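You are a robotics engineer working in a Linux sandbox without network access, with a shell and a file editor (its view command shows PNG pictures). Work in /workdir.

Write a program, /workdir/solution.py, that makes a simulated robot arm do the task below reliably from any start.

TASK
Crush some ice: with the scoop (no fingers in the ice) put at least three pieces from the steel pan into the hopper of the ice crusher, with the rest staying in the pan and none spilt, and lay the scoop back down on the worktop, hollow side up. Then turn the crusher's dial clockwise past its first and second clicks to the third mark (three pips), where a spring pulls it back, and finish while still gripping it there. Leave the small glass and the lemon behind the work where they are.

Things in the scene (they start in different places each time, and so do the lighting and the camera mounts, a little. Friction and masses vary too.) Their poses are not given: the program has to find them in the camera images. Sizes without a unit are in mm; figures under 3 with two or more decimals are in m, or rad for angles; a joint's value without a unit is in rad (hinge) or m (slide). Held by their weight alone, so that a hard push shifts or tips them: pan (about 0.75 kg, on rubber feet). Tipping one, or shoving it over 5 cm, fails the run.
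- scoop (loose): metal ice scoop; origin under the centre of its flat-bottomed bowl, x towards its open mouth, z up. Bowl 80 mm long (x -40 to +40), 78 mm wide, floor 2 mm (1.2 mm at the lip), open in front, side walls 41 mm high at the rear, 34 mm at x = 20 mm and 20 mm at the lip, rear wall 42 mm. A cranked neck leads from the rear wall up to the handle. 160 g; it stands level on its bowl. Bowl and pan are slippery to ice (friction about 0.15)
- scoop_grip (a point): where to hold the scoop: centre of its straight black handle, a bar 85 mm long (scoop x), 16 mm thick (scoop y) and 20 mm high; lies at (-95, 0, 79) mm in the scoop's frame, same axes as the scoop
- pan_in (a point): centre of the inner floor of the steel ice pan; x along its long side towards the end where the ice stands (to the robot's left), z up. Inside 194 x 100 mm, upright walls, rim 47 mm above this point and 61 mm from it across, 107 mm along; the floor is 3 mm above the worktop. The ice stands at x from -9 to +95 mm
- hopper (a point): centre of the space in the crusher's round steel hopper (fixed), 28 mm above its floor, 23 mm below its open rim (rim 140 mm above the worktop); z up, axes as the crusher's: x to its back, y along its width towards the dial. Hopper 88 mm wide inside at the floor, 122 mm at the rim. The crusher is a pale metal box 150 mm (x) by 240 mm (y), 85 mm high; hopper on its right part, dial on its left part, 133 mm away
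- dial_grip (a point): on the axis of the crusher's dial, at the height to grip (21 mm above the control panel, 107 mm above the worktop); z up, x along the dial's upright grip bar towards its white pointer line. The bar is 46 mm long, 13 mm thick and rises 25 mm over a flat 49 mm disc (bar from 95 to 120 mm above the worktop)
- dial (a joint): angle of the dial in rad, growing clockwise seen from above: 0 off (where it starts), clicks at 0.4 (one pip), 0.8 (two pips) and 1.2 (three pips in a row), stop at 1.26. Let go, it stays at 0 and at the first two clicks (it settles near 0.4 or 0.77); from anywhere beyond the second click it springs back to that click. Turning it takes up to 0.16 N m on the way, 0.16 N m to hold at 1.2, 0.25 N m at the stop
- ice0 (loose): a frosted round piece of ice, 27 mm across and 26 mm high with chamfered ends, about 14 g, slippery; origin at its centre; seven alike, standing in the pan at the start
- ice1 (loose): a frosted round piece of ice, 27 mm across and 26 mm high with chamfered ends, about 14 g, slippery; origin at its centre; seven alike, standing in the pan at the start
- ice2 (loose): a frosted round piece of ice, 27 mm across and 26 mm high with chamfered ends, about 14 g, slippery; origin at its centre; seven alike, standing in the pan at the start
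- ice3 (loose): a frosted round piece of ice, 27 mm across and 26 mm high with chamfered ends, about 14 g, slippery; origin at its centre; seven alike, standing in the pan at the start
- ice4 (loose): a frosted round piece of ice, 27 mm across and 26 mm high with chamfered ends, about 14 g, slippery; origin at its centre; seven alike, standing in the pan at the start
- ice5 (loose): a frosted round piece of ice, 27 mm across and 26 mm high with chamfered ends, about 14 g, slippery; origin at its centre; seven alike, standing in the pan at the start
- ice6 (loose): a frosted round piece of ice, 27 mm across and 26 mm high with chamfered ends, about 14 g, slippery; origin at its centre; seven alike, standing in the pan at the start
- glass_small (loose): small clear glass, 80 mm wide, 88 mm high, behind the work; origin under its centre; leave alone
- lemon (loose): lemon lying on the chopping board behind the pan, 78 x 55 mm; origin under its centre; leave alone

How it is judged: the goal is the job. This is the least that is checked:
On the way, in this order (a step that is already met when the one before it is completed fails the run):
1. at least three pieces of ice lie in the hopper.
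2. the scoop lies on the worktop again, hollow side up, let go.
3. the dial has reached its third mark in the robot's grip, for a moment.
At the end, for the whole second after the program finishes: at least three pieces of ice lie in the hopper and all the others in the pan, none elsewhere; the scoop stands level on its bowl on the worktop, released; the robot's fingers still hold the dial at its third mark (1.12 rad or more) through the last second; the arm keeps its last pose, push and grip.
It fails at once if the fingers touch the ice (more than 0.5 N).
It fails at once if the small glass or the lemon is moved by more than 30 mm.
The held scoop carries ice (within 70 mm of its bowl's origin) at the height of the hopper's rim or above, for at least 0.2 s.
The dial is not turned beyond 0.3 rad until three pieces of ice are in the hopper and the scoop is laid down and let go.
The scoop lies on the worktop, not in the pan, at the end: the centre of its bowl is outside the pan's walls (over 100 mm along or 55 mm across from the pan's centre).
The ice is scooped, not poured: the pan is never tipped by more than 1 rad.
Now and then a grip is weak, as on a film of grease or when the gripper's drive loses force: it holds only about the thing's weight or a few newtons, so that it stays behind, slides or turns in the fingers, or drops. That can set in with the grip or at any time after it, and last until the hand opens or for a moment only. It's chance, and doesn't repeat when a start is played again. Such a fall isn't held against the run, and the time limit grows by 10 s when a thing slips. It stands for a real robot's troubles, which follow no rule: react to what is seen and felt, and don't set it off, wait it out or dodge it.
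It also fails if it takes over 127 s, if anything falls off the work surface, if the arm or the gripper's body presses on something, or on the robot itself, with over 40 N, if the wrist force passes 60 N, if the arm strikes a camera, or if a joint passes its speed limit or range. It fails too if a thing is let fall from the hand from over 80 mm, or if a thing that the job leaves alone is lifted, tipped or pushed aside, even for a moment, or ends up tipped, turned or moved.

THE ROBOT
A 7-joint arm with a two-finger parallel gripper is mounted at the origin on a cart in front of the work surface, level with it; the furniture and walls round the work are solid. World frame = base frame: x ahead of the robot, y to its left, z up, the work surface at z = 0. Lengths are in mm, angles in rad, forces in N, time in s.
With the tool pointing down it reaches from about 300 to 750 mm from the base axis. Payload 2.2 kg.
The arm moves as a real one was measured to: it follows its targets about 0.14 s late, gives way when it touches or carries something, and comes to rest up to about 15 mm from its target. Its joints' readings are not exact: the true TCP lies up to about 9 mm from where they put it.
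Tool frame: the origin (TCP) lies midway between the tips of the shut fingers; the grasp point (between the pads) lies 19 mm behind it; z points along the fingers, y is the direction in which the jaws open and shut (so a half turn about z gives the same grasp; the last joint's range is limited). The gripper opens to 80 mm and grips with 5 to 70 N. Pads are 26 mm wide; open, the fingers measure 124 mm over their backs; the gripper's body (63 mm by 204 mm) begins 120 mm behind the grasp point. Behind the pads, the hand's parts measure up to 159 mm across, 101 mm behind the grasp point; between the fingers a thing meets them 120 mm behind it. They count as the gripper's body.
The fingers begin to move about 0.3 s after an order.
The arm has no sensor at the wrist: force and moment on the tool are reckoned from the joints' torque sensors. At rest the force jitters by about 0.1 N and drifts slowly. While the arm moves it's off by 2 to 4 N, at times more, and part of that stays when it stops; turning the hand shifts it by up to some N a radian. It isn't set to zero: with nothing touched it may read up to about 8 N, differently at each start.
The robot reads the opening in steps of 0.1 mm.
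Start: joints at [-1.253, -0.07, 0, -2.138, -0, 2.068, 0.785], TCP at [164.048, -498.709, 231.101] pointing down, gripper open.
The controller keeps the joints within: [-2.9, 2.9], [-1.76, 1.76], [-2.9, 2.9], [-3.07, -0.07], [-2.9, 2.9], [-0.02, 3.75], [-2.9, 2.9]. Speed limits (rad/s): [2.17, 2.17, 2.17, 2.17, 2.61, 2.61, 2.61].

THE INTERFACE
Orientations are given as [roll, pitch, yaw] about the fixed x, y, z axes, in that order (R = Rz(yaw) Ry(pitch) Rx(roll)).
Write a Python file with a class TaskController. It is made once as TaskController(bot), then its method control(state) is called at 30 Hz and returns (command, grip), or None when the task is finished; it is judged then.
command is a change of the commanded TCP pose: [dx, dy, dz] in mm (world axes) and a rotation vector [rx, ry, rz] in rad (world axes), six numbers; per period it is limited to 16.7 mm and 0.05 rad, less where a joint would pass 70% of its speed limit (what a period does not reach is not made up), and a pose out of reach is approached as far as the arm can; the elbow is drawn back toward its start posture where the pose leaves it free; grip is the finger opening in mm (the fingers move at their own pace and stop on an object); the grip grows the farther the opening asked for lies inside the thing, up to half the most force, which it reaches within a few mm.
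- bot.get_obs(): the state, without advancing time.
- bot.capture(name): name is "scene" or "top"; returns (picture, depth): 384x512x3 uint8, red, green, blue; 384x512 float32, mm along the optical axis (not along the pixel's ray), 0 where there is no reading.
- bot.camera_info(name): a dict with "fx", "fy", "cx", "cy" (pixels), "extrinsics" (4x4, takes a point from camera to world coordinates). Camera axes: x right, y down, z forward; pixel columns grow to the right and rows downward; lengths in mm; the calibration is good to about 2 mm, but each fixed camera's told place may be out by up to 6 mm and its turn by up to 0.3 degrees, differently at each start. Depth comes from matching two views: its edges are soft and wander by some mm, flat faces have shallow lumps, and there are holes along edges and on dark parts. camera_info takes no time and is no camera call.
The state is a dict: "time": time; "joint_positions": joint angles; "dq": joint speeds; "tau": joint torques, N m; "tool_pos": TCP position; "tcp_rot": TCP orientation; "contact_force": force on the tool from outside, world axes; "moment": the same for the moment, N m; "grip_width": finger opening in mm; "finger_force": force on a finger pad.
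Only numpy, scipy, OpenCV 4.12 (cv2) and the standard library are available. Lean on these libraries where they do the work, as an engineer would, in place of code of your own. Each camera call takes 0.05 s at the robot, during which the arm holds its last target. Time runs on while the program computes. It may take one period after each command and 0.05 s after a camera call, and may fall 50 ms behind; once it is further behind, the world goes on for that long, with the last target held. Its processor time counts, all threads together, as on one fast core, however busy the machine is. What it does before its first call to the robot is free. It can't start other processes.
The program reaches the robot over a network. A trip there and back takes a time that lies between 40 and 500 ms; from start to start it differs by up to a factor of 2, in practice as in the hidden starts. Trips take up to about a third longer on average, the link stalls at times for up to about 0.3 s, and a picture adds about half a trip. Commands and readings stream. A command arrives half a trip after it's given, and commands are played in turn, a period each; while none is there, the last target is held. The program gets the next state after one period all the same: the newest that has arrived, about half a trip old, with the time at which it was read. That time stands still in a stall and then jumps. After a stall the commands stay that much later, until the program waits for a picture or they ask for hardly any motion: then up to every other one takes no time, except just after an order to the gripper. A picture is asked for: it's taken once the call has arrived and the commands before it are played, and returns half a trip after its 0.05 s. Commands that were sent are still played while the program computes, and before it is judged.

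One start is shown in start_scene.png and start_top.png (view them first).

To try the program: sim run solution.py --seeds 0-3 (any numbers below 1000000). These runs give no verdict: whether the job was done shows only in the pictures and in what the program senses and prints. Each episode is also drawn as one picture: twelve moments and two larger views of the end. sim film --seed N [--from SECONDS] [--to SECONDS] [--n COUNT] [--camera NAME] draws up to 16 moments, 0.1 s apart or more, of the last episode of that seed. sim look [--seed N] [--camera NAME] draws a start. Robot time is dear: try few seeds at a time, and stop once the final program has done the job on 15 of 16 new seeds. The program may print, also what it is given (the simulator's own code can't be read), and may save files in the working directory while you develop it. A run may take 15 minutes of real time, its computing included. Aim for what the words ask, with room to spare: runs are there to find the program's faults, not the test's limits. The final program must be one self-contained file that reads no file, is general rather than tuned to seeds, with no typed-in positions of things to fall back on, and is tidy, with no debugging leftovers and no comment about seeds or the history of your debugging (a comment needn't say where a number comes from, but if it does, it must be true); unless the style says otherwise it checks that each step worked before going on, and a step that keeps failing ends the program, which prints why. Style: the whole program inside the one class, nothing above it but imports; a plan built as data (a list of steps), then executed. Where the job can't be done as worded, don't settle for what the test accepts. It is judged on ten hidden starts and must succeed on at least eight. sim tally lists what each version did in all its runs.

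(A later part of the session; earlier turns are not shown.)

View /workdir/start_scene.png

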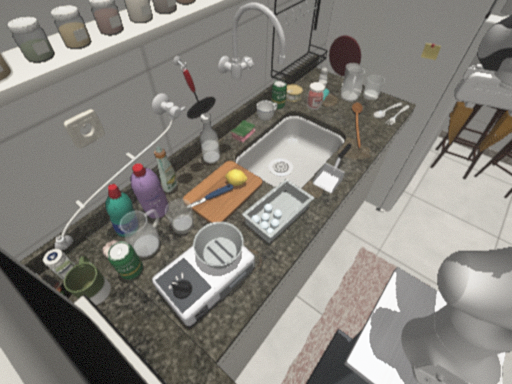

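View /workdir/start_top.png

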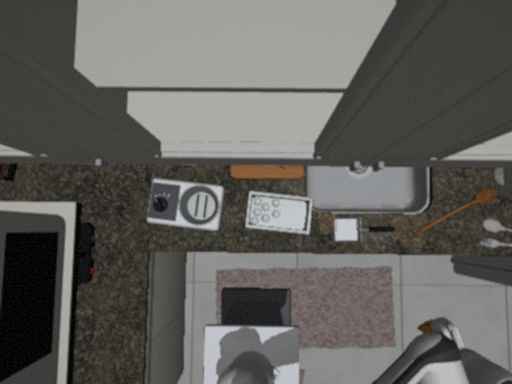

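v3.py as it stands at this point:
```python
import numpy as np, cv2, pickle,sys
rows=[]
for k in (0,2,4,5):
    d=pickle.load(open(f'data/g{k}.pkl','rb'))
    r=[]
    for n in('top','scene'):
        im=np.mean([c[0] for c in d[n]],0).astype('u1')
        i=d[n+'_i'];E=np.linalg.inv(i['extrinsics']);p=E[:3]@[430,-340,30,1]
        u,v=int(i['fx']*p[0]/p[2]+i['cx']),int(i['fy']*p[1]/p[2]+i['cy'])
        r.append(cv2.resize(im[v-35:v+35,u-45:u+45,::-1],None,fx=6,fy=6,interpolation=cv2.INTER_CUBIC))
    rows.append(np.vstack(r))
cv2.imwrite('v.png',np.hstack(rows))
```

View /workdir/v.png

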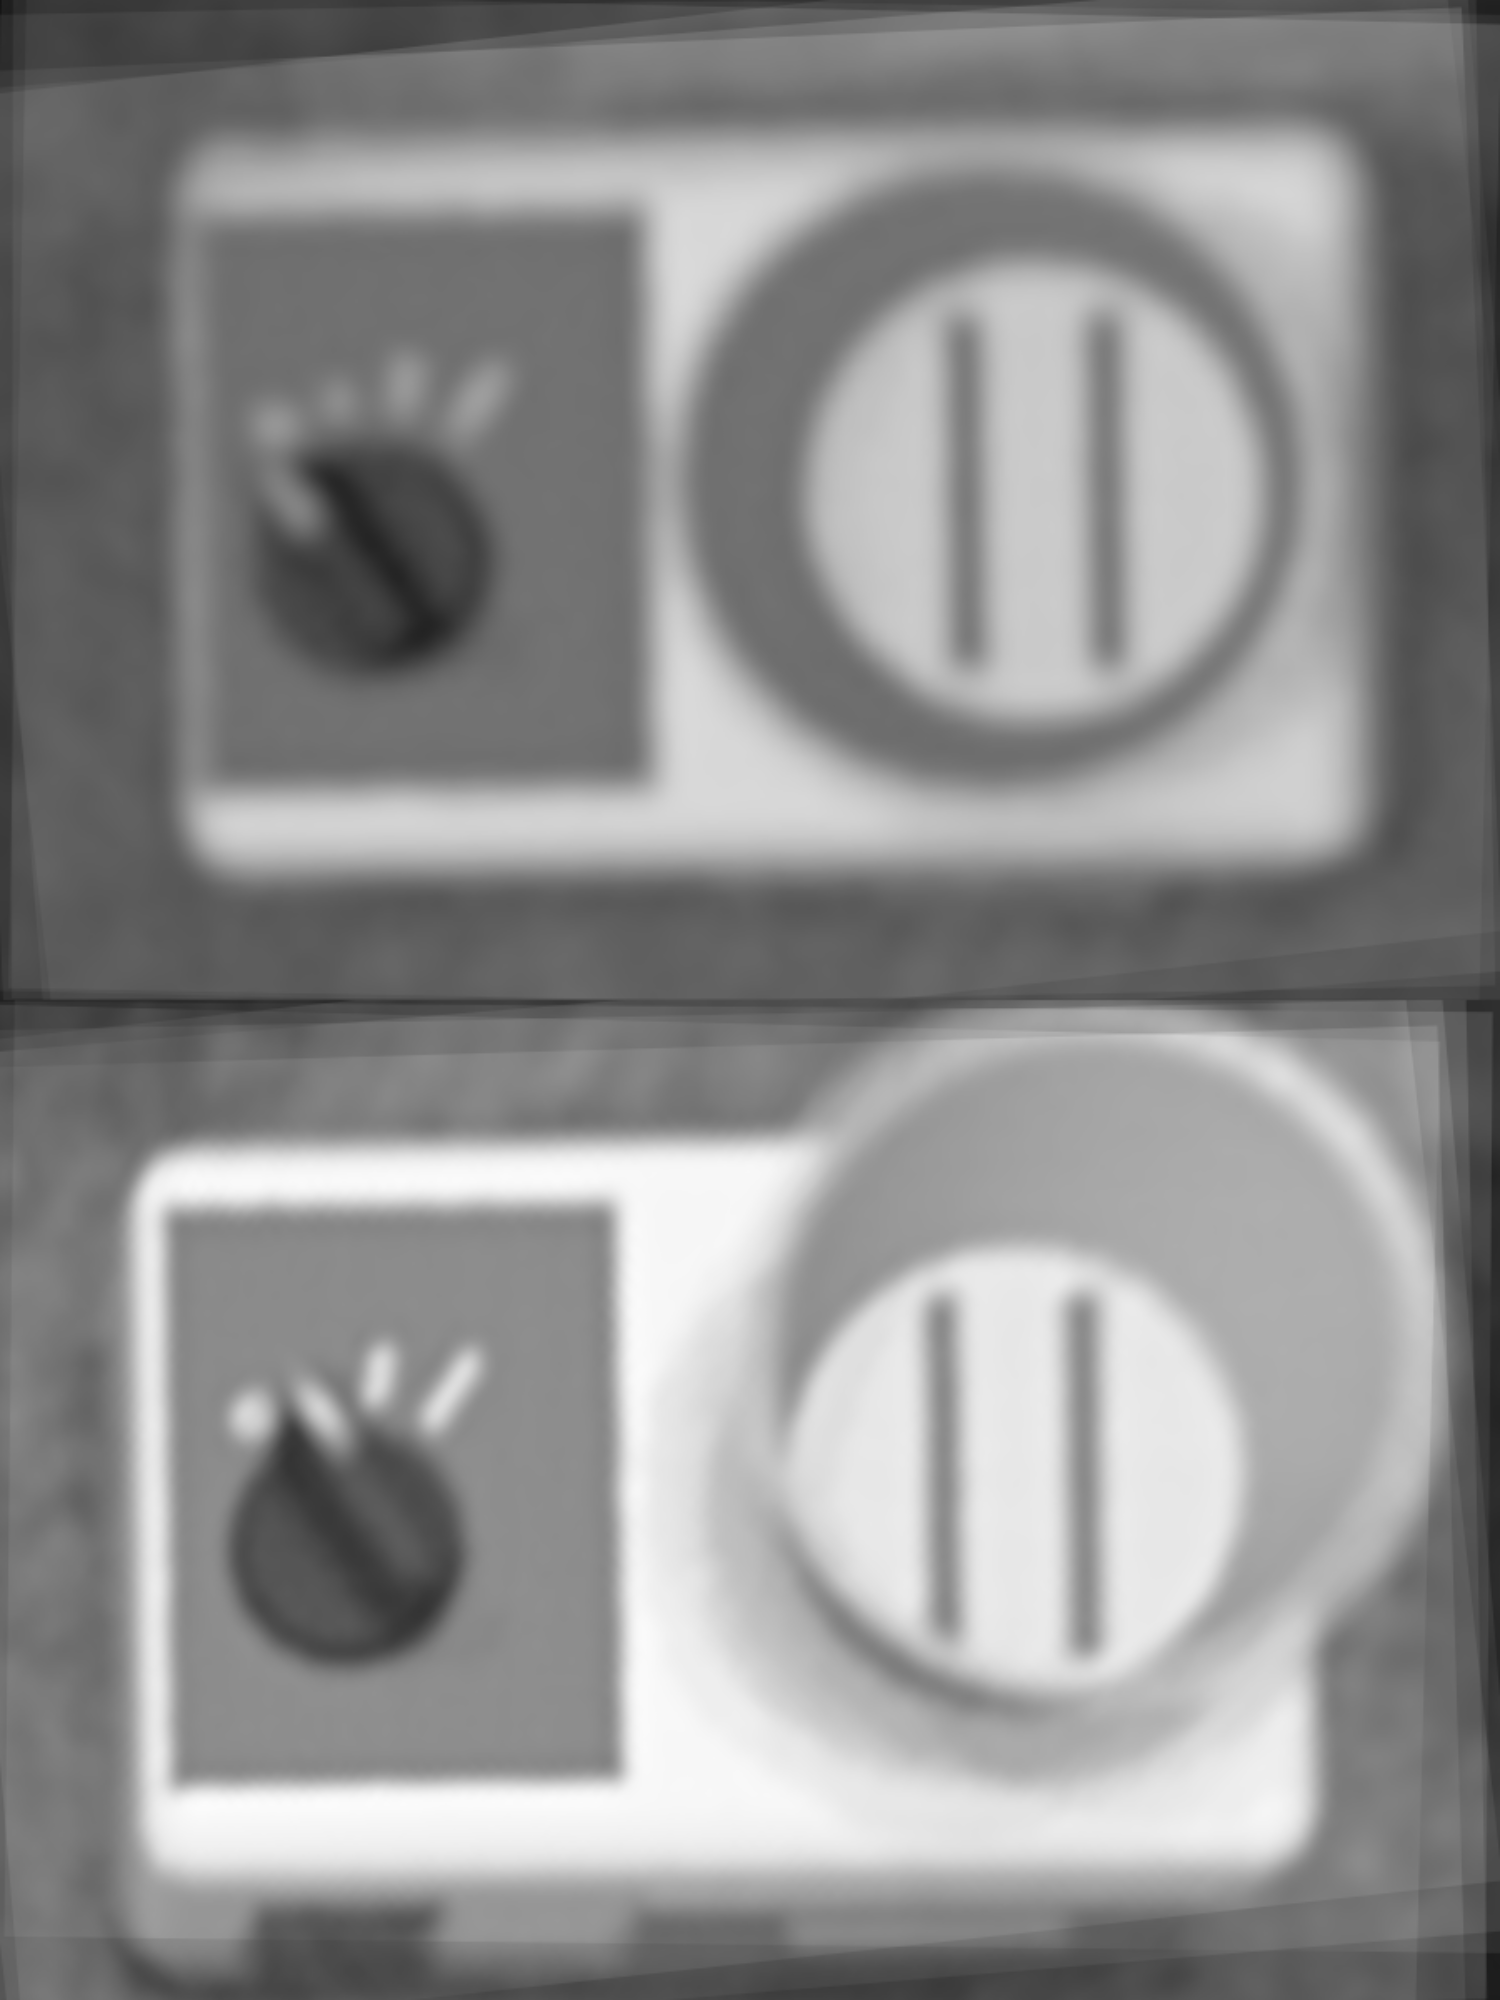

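```bash
cd /workdir; cat > percep.py <<'E'
import cv2
import numpy as np
from scipy import ndimage, optimize
from scipy.spatial.transform import Rotation


class TaskController:
    CAMERAS = ("top", "scene")
    CELL = 4.0
    MAP_ORIGIN = np.array([280.0, -640.0])
    MAP_SHAPE = (110, 300)
    HOPPER = np.array([0.0, -56.0, 140.0])
    DIAL = np.array([-11.0, 76.5, 95.0])

    # ------------------------------------------------------------ geometry

    @staticmethod
    def frame(xyz=(0, 0, 0), yaw=0.0, pitch=0.0, roll=0.0):
        """Homogeneous transform. A positive pitch dips the x axis."""
        pose = np.eye(4)
        pose[:3, :3] = Rotation.from_euler("xyz", [roll, pitch, yaw]).as_matrix()
        pose[:3, 3] = xyz
        return pose

    @staticmethod
    def apply(pose, points):
        return np.asarray(points, float) @ pose[:3, :3].T + pose[:3, 3]

    @staticmethod
    def nudge(pose, change):
        """The pose shifted by change[:3] and turned about its origin by change[3:], world axes."""
        moved = pose.copy()
        moved[:3, 3] += change[:3]
        moved[:3, :3] = Rotation.from_rotvec(change[3:]).as_matrix() @ pose[:3, :3]
        return moved

    @staticmethod
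    def difference(goal, pose):
        """The change that nudges pose onto goal."""
        turn = Rotation.from_matrix(goal[:3, :3] @ pose[:3, :3].T).as_rotvec()
        return np.r_[goal[:3, 3] - pose[:3, 3], turn]

    @staticmethod
    def yaw_of(pose):
        return np.arctan2(pose[1, 0], pose[0, 0])

    @staticmethod
    def pitch_of(pose):
        return np.arctan2(-pose[2, 0], pose[2, 2])

    # ------------------------------------------------------------- cameras

    def look(self, names=CAMERAS):
        views = {}
        for name in names:
            picture, depth = self.bot.capture(name)
            picture = picture.astype(np.float32)
            views[name] = {"colour": picture, "grey": picture.mean(2), "depth": depth}
        return views

    def project(self, name, points, mount=None):
        """Pixel (column, row) and depth of world points."""
        camera = self.cameras[name]
        mount = camera["extrinsics"] if mount is None else mount
        p = (points - mount[:3, 3]) @ mount[:3, :3]
        pixels = p[..., :2] / p[..., 2:] * [camera["fx"], camera["fy"]] + [camera["cx"], camera["cy"]]
        return pixels, p[..., 2]

    @staticmethod
    def sample(image, pixels, order=1):
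        return ndimage.map_coordinates(image, [pixels[..., 1], pixels[..., 0]], order=order, mode="nearest")

    def cloud(self, name, view):
        """World points of the pixels with a depth, levelled so that the worktop reads zero."""
        camera = self.cameras[name]
        row, column = np.nonzero(view["depth"])
        z = view["depth"][row, column]
        points = self.apply(camera["extrinsics"], np.c_[(column - camera["cx"]) / camera["fx"] * z,
                                                        (row - camera["cy"]) / camera["fy"] * z, z])
        cells = (points[:, :2] - self.MAP_ORIGIN) / self.CELL + 0.5
        inside = np.all((cells >= 0) & (cells < self.MAP_SHAPE), axis=1)
        points = points[inside]
        points[:, 2] -= np.median(points[np.abs(points[:, 2]) < 16, 2])
        return points, tuple(cells[inside].astype(int).T)

    def plan_view(self, view):
        """Height and brightness of the work area from above, one value per cell."""
        points, cells = self.cloud("top", view)
        height = np.full(self.MAP_SHAPE, -1e3, np.float32)
        np.maximum.at(height, cells, np.where(points[:, 2] < 200, points[:, 2], -1e3))
        height = np.where(height == -1e3, cv2.dilate(height, np.ones((3, 3))), height).clip(0, 150)
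        xy = np.moveaxis(np.indices(self.MAP_SHAPE), 0, -1) * self.CELL + self.MAP_ORIGIN
        grey = self.sample(view["grey"], self.project("top", np.dstack([xy, height]))[0])
        return height, grey

    # -------------------------------------------------------------- models

    def template(self, thing):
        """Height and brightness of a thing from above, and the position of the first cell."""
        low, high = {"pan": ((-120, -76), (120, 76)), "crusher": ((-88, -132), (88, 132)),
                     "scoop": ((-152, -52), (52, 52))}[thing]
        x, y = np.mgrid[low[0]:high[0] + 1:self.CELL, low[1]:high[1] + 1:self.CELL]
        if thing == "pan":
            outside = np.maximum(abs(x) - 107, abs(y) - 61)
            height, grey = np.select([outside > 0, outside > -12], [0, 45], 8), outside <= 0
        elif thing == "crusher":
            box = (abs(x) <= 75) & (abs(y) <= 120)
            ring = abs(np.hypot(x - self.HOPPER[0], y - self.HOPPER[1]) - 55) < 8
            height, grey = np.where(ring, 130, box * 87), box & ~ring & ~((abs(x) < 58) & (y > 21))
        else:
            handle = (abs(x + 95) < 43) & (abs(y) < 9)
            wall = (abs(x + 42) < 5) & (abs(y) < 39)
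            height, grey = handle * 80 + wall * 25, ((abs(x) <= 40) & (abs(y) < 39)) - 0.3 * handle
        return [cv2.GaussianBlur(a.astype(np.float32), (0, 0), 1) for a in (height, grey)], np.array(low)

    @staticmethod
    def outline(corners, spacing=4.0):
        """Edge points along a polyline, each with its direction. The brighter side is on the left."""
        rows = []
        for a, b in zip(np.array(corners[:-1], float), np.array(corners[1:], float)):
            length = np.linalg.norm(b - a)
            count = max(1, round(length / spacing))
            rows += [np.r_[a + (b - a) * (i + 0.5) / count, (b - a) / length] for i in range(count)]
        return np.array(rows)

    def rectangle(self, x0, x1, y0, y1, z):
        return self.outline([(x0, y0, z), (x1, y0, z), (x1, y1, z), (x0, y1, z), (x0, y0, z)])

    def edges(self, thing, eye):
        """The brightness edges of a thing seen from the point eye, all in the thing's frame."""
        if thing == "pan":
            return self.rectangle(-107, 107, -61, 61, 50)
        if thing == "crusher":
            turn = np.linspace(0, 2 * np.pi, 60)
            floor = self.outline(np.c_[45 * np.cos(turn), 45 * np.sin(turn) + self.HOPPER[1], 89 + 0 * turn])
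            at_rim = floor[:, :3] + (eye - floor[:, :3]) * (140 - 89) / (eye[2] - 89)
            floor = floor[np.linalg.norm(at_rim - self.HOPPER, axis=1) < 53]
            panel = self.rectangle(57.5, -57.5, 21, 111, 86)
            return np.vstack([floor, panel[panel[:, 1] < 110]])
        return self.scoop_edges(eye)

    def scoop_edges(self, eye):
        """The border of what shows of the scoop's bright floor, and the outline of its black handle."""
        side_x, side_z = (-40, 20, 40), (41, 34, 20)
        border = [self.outline([(40, -38, 1), (40, 38, 1)], 3)]
        for y, order in ((38, -1), (-38, 1)):
            heights = side_z if eye[1] / y > 1 else (2, 2, 2)
            border.append(self.outline([(x, y, z) for x, z in zip(side_x, heights)][::order], 3))
        rear_z = 2 if eye[0] > -38 else 42
        border.append(self.outline([(-38, 38, rear_z), (-38, -38, rear_z)], 3))
        border = np.vstack(border)
        ray = eye - border[:, :3]
        on_floor = border[:, :3] + ray * (1 - border[:, 2:3]) / ray[:, 2:]
        shown = (abs(on_floor[:, 0]) < 40.5) & (abs(on_floor[:, 1]) < 39)
        if abs(eye[1]) > 38:
            along = (38 * np.sign(eye[1]) - border[:, 1:2]) / ray[:, 1:2]
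            x, _, z = (border[:, :3] + ray * along).T
            shown &= (along[:, 0] < 1e-6) | (abs(x) > 40) | (z > np.interp(x, side_x, side_z))
        left_z, right_z = (69 if eye[1] > 8 else 89), (69 if eye[1] < -8 else 89)
        end_z = 69 if eye[0] < -137.5 else 89
        return np.vstack([border[shown],
                          self.outline([(-135, 8, left_z), (-55, 8, left_z)]),
                          self.outline([(-55, -8, right_z), (-135, -8, right_z)]),
                          self.outline([(-137.5, -6, end_z), (-137.5, 6, end_z)])])

    # ------------------------------------------------------------- fitting

    def search(self, thing, maps):
        """Rough pose of a thing standing on the worktop, by template matching in the plan view."""
        templates, low = self.template(thing)
        size = np.array(templates[0].shape)
        yaws = np.arange(0, np.pi if thing == "pan" else 2 * np.pi, 0.1)
        reach = int(np.hypot(*np.maximum(-low / self.CELL, size + low / self.CELL)))
        maps = [cv2.copyMakeBorder(m, reach, reach, reach, reach, cv2.BORDER_CONSTANT) for m in maps]
        grid = np.moveaxis(np.indices((2 * reach + 1,) * 2), 0, -1) - reach
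        best = (-np.inf, None)
        for yaw in yaws:
            cells = (grid @ self.frame(yaw=yaw)[:2, :2] - low / self.CELL).astype(np.float32)
            score = 0
            for image, template, scale in zip(maps, templates, (1, 1)):
                turned, mask = (cv2.remap(a, cells[..., 1], cells[..., 0], cv2.INTER_LINEAR)
                                for a in (template - template.mean(), np.ones_like(template)))
                total, squares, product = (cv2.matchTemplate(a, b, cv2.TM_CCORR) for a, b in
                                           ((image, mask), (image * image, mask), (image, turned)))
                spread = np.maximum(squares - total ** 2 / mask.sum(), 25 * mask.sum())
                score = score + product / np.sqrt(spread * np.sum(turned ** 2)) / 2
            _, value, _, (column, row) = cv2.minMaxLoc(score)
            if value > best[0]:
                best = (value, self.frame([*(self.MAP_ORIGIN + self.CELL * np.array([row, column])), 0], yaw))
        return best

    def visible_edges(self, thing, pose, name, view):
        """Model edge points that nothing hides, with their image normals towards the brighter side."""
        eye = self.apply(np.linalg.inv(pose), self.cameras[name]["extrinsics"][:3, 3])
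        edges = self.edges(thing, eye)
        pixels, distance = self.project(name, self.apply(pose, edges[:, :3]))
        along = self.project(name, self.apply(pose, edges[:, :3] + edges[:, 3:]))[0] - pixels
        normals = along[:, ::-1] * [1, -1] / np.linalg.norm(along, axis=1, keepdims=True)
        depth = self.sample(view["depth"], pixels, order=0)
        free = (depth == 0) | (depth > distance - 50)
        return edges[free, :3], pixels[free], normals[free]

    def best_contrast(self, thing, poses, views):
        """Of similar candidate poses, the one whose edges have the most contrast in the pictures."""
        score = 0
        middle = poses[len(poses) // 2]
        for name, view in views.items():
            points, _, normals = self.visible_edges(thing, middle, name, view)
            world = np.einsum("nij,pj->npi", poses[:, :3, :3], points[::2]) + poses[:, None, :3, 3]
            pixels = self.project(name, world)[0]
            step = self.sample(view["grey"], pixels + normals[::2]) - self.sample(view["grey"], pixels - normals[::2])
            score = score + np.tanh(step / 40).sum(1)
        return poses[np.argmax(score)]

    def match_edges(self, thing, pose, name, view, reach):
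        """Model edge points paired with the strongest picture edge within reach pixels."""
        points, pixels, normals = self.visible_edges(thing, pose, name, view)
        offsets = np.arange(-reach - 0.25, reach + 0.3, 0.25)
        probes = pixels[:, None] + offsets[:, None] * normals[:, None]
        slope = (self.sample(view["grey"], probes + 0.75 * normals[:, None])
                 - self.sample(view["grey"], probes - 0.75 * normals[:, None]))
        peak = slope.argmax(1)
        found = (slope.max(1) > 10) & (peak > 0) & (peak < len(offsets) - 1)
        return points[found], probes[np.arange(len(peak)), peak][found], normals[found]

    def fit(self, views, model, sigma, reaches=(3, 2, 1.5)):
        """Fit model(parameters) -> (poses of things, camera mounts) to the edges in the pictures.

        sigma is each parameter's expected size. Returns the model's result and, per thing,
        the number of edge points that ended within a pixel of an edge in the pictures.
        """
        def misses(x, matches):
            poses, mounts = model(x * sigma)
            return [np.sum((self.project(name, self.apply(poses[thing], points), mounts.get(name))[0]
                            - pixels) * normals, axis=1) for thing, name, points, pixels, normals in matches]

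        def cost(x, matches):
            miss = np.concatenate(misses(x, matches))
            return np.r_[miss / (0.25 + miss ** 2) ** 0.25, x]

        x = np.zeros(len(sigma))
        for reach in reaches:
            poses, _ = model(x * sigma)
            matches = [(thing, name, *self.match_edges(thing, pose, name, view, reach))
                       for thing, pose in poses.items() for name, view in views.items()]
            x = optimize.least_squares(cost, x, args=(matches,), method="lm", xtol=1e-3, ftol=1e-3).x
        support = dict.fromkeys(poses, 0)
        for match, miss in zip(matches, misses(x, matches)):
            support[match[0]] += int(np.sum(abs(miss) < 1))
        return *model(x * sigma), support

    def slide(self, pose, change):
        """The pose moved in the plane of the worktop by (dx, dy, dyaw)."""
        return self.nudge(pose, np.array([change[0], change[1], 0, 0, 0, change[2]]))

    def refine_standing(self, thing, pose, views):
        """Exact pose of a standing thing from a rough one, and the fit's support."""
        shifts = np.arange(-15, 16, 3)
        poses = np.repeat([self.slide(pose, (0, 0, a)) for a in np.arange(-3, 4) * 0.04], len(shifts) ** 2, axis=0)
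        poses[:, :2, 3] += np.tile([(dx, dy) for dx in shifts for dy in shifts], (7, 1))
        pose = self.best_contrast(thing, poses, views)
        poses, _, support = self.fit(views, lambda p: ({thing: self.slide(pose, p)}, {}), np.array([20, 20, 0.2]))
        return poses[thing], support[thing]

    def align_cameras(self, poses, views):
        """Correct both camera mounts together with the poses, so that the two pictures agree."""
        mounts = {name: self.cameras[name]["extrinsics"] for name in self.CAMERAS}

        def model(p):
            return ({thing: self.slide(pose, c) for (thing, pose), c in zip(poses.items(), p[12:].reshape(-1, 3))},
                    {name: self.nudge(mount, c) for (name, mount), c in zip(mounts.items(), p[:12].reshape(-1, 6))})

        sigma = np.array(([3.0] * 3 + [0.0025] * 3) * 2 + [30, 30, 0.3] * len(poses))
        fitted, corrected, support = self.fit(views, model, sigma, reaches=(3, 3))
        for name, mount in corrected.items():
            self.cameras[name]["extrinsics"] = mount
        return fitted, support
E
cat > p2.py <<'E'
import numpy as np, cv2, pickle,time,sys
cv2.setNumThreads(1)
from percep import TaskController as T
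def overlay(c,views,poses,box=None,s=4):
    out=[]
    for n,v in views.items():
        u0,u1,v0,v1=box[n] if box else {'top':(120,420,150,270),'scene':(130,380,130,340)}[n]
        im=cv2.resize(v['colour'][v0:v1,u0:u1,::-1].astype('u1'),None,fx=s,fy=s,interpolation=cv2.INTER_CUBIC)
        for th,p in poses.items():
            for q in c.visible_edges(th,p,n,v)[1]: cv2.circle(im,(int((q[0]-u0+.5)*s),int((q[1]-v0+.5)*s)),1,(0,0,255),-1)
        out.append(im)
    return out
if __name__=='__main__':
  O=[]
  for k in range(8):
    d=pickle.load(open(f'data/g{k}.pkl','rb'))
    c=T(); c.cameras={n:dict(d[n+'_i']) for n in T.CAMERAS}
    class B: capture=staticmethod(lambda n:d[n][0])
    c.bot=B; t=time.process_time()
    views=c.look(); maps=c.plan_view(views['top']); P={}
    for th in('pan','crusher','scoop'):
        s,p=c.search(th,maps); t1=time.process_time()
        q,sup=c.refine_standing(th,p,{'top':views['top']}); P[th]=q
        print(k,th,round(s,2),p[:2,3],round(c.yaw_of(p),2),q[:2,3].round(1),round(c.yaw_of(q),3),sup,round(t1-t,2))
    P,sup=c.align_cameras(P,views); P,sup=c.align_cameras(P,views)
    print([(q[:2,3].round(1),round(c.yaw_of(q),3)) for q in P.values()],sup,time.process_time()-t)
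    for n in T.CAMERAS: print('  ',(c.difference(c.cameras[n]['extrinsics'],d[n+'_i']['extrinsics'])*[1,1,1,57,57,57]).round(2))
    for th in P:
        print('    ',th,[ (c.difference(c.refine_standing(th,P[th],{n:views[n]})[0],P[th])[[0,1,5]]).round(3) for n in T.CAMERAS])
    O.append(overlay(c,views,P))
  cv2.imwrite('v.png',np.vstack([np.hstack([O[a][0],O[b][0]]) for a,b in((0,2),(4,5))]))
  cv2.imwrite('v2.png',np.vstack([np.hstack([O[a][1],O[b][1]]) for a,b in((0,2),(4,5))]))
E
OMP_NUM_THREADS=1 python3 p2.py
```

View /workdir/v.png

View /workdir/v2.png

```text
0 pan 0.83 [552. -80.] 1.6 [549.4 -78. ] 1.634 168 0.38
0 crusher 0.87 [584. 220.] -0.18 [583.3 218.8] -0.197 130 1.11
0 scoop 0.92 [ 492. -292.] 1.5 [ 489.8 -289.4] 1.505 146 1.63
[(array([541.8, -77.9]), np.float64(1.631)), (array([575.7, 217.2]), np.float64(-0.195)), (array([ 482.7, -287.7]), np.float64(1.512))] {'pan': 309, 'crusher': 235, 'scoop': 257} 1.8638379979999997
   [-2.04 -0.93 -8.35  0.03  0.22  0.03]
   [ 2.26  0.92 -3.75 -0.07 -0.04  0.02]
     pan [array([0.209, 0.011, 0.001]), array([-0.215, -0.153, -0.003])]
     crusher [array([-0.117, -0.018, -0.001]), array([ 0.237, -0.021,  0.003])]
     scoop [array([-0.009, -0.067, -0.002]), array([-0.043,  0.527,  0.003])]
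1 pan 0.85 [ 492. -108.] 1.5 [ 492.1 -108.6] 1.474 168 0.35
1 crusher 0.89 [544. 212.] 0.0 [545.  211.1] 0.034 132 1.0
1 scoop 0.92 [ 480. -304.] 1.5 [ 483.9 -303.4] 1.447 144 1.6
[(array([ 491.2, -103.2]), np.float64(1.475)), (array([543.6, 214.6]), np.float64(0.036)), (array([ 482.8, -297.2]), np.float64(1.447))] {'pan': 316, 'crusher': 237, 'scoop': 266} 1.835825266
   [-0.77  2.92 -7.48  0.08  0.01  0.02]
   [ 0.81 -3.07 -3.69  0.    0.13 -0.04]
     pan [array([-0.218, -0.183, -0.   ]), array([ 0.081,  0.134, -0.001])]
     crusher [array([ 0.03 ,  0.05 , -0.002]), array([ 0.061, -0.081,  0.002])]
     scoop [array([0.15 , 0.1  , 0.001]), array([-0.132, -0.312, -0.008])]
2 pan 0.77 [ 520. -112.] 1.5 [ 520.2 -113.3] 1.477 164 0.25
2 crusher 0.83 [568. 264.] 0.1 [568.5 262.4] 0.107 110 0.85
2 scoop 0.89 [ 504. -312.] 1.4 [ 504.3 -310.9] 1.376 139 1.33
[(array([ 514. , -111.5]), np.float64(1.478)), (array([561.3, 261. ]), np.float64(0.107)), (array([ 498.8, -307.6]), np.float64(1.38))] {'pan': 307, 'crusher': 212, 'scoop': 250} 1.5164441810000007
   [-2.480e+00  1.020e+00 -1.021e+01  1.000e-02  1.400e-01  1.200e-01]
   [ 2.67 -1.05 -0.39 -0.27  0.01 -0.08]
     pan [array([ 0.204, -0.102,  0.002]), array([-0.161,  0.378, -0.001])]
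     crusher [array([-0.006,  0.761,  0.002]), array([ 0.108, -0.06 ,  0.002])]
     scoop [array([-0.079, -0.01 , -0.001]), array([ 0.395, -0.137,  0.012])]
3 pan 0.75 [ 504. -100.] 1.5 [504.7 -96.6] 1.55 161 0.22
3 crusher 0.81 [568. 268.] 0.2 [567.  265.3] 0.183 129 0.77
3 scoop 0.91 [ 472. -304.] 1.4 [ 471.6 -298.3] 1.385 107 1.18
[(array([ 506.9, -103.2]), np.float64(1.548)), (array([568.5, 257.8]), np.float64(0.183)), (array([ 473.7, -304.6]), np.float64(1.385))] {'pan': 299, 'crusher': 237, 'scoop': 198} 1.3385047760000006
   [ 1.17 -1.24 -3.39 -0.23 -0.04  0.02]
   [-1.23  1.44 -1.09 -0.28  0.15 -0.03]
     pan [array([-0.101, -0.322,  0.001]), array([ 0.051,  0.181, -0.002])]
     crusher [array([ 0.117,  0.053, -0.001]), array([-0.071, -0.03 ,  0.001])]
     scoop [array([ 0.159, -0.089, -0.002]), array([ 0.288, -0.025, -0.004])]
4 pan 0.84 [ 552. -100.] 1.7 [ 552.1 -100.6] 1.692 167 0.25
4 crusher 0.77 [584. 220.] -0.08 [585.  219.1] -0.064 110 0.65
4 scoop 0.93 [ 472. -312.] 1.4 [ 470.3 -311.8] 1.387 144 1.03
[(array([551.7, -99.6]), np.float64(1.695)), (array([583.7, 220. ]), np.float64(-0.057)), (array([ 470.9, -310.5]), np.float64(1.39))] {'pan': 308, 'crusher': 214, 'scoop': 257} 1.174573796999999
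   [-0.55  0.43 -1.44  0.03 -0.    0.19]
   [ 0.56 -0.46 -4.32  0.15  0.11 -0.18]
     pan [array([0.086, 0.174, 0.   ]), array([-0.063, -0.155, -0.   ])]
     crusher [array([-0.095,  0.032, -0.004]), array([0.19 , 0.052, 0.004])]
     scoop [array([-0.073,  0.002,  0.001]), array([ 0.151,  0.344, -0.   ])]
5 pan 0.83 [ 488. -108.] 1.4 [ 488.2 -105. ] 1.442 168 0.43
5 crusher 0.9 [588. 248.] -0.08 [588.6 249.2] -0.087 132 0.98
5 scoop 0.87 [ 500. -320.] 1.6 [ 494.5 -316.7] 1.655 123 1.67
[(array([ 488.6, -103.8]), np.float64(1.442)), (array([587.7, 250. ]), np.float64(-0.082)), (array([ 495.1, -314.9]), np.float64(1.664))] {'pan': 330, 'crusher': 236, 'scoop': 252} 1.9427789000000004
   [ 0.51  1.24 -2.89 -0.01  0.02  0.15]
   [-0.51 -1.28 -4.4   0.07  0.06 -0.17]
     pan [array([-0.158,  0.003,  0.001]), array([ 0.086, -0.206, -0.001])]
     crusher [array([ 0.   , -0.04 , -0.002]), array([0.048, 0.014, 0.003])]
     scoop [array([ 0.311, -0.229, -0.007]), array([-0.235,  0.239,  0.002])]
6 pan 0.81 [560. -96.] 1.5 [559.9 -95.5] 1.525 168 0.36
6 crusher 0.89 [572. 220.] -0.08 [572.5 220.2] -0.045 132 1.03
6 scoop 0.92 [ 500. -324.] 1.5 [ 500.4 -323.9] 1.515 136 1.47
[(array([558.7, -91.2]), np.float64(1.524)), (array([571.4, 222.4]), np.float64(-0.042)), (array([ 499.6, -318.1]), np.float64(1.519))] {'pan': 324, 'crusher': 237, 'scoop': 257} 1.612435940000001
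   [ 0.6   2.19 -8.63  0.07  0.05  0.02]
   [-0.57 -2.31 -6.7  -0.05  0.16 -0.06]
     pan [array([ 0.169, -0.083,  0.001]), array([-0.106, -0.026, -0.003])]
     crusher [array([-0.058,  0.153, -0.002]), array([ 0.17 , -0.259,  0.003])]
     scoop [array([ 0.061, -0.086, -0.003]), array([0.135, 0.105, 0.009])]
7 pan 0.8 [512. -80.] 1.7 [509.8 -81.3] 1.662 168 0.28
7 crusher 0.82 [576. 256.] -0.08 [578.7 255.6] -0.102 127 0.72
7 scoop 0.93 [ 488. -336.] 1.4 [ 488.  -333.7] 1.418 145 1.14
[(array([504.1, -78.6]), np.float64(1.661)), (array([573.8, 256.3]), np.float64(-0.105)), (array([ 481.7, -330.1]), np.float64(1.418))] {'pan': 314, 'crusher': 231, 'scoop': 267} 1.3029222540000003
   [-1.78  1.43 -5.99  0.03  0.15 -0.15]
   [ 1.95 -1.5  -1.96 -0.08  0.05  0.17]
     pan [array([ 0.039, -0.167, -0.001]), array([0.01 , 0.171, 0.001])]
     crusher [array([ 0.042,  0.124, -0.   ]), array([ 0.049, -0.003,  0.001])]
     scoop [array([ 0.039,  0.089, -0.001]), array([-0.088,  0.048,  0.002])]
```

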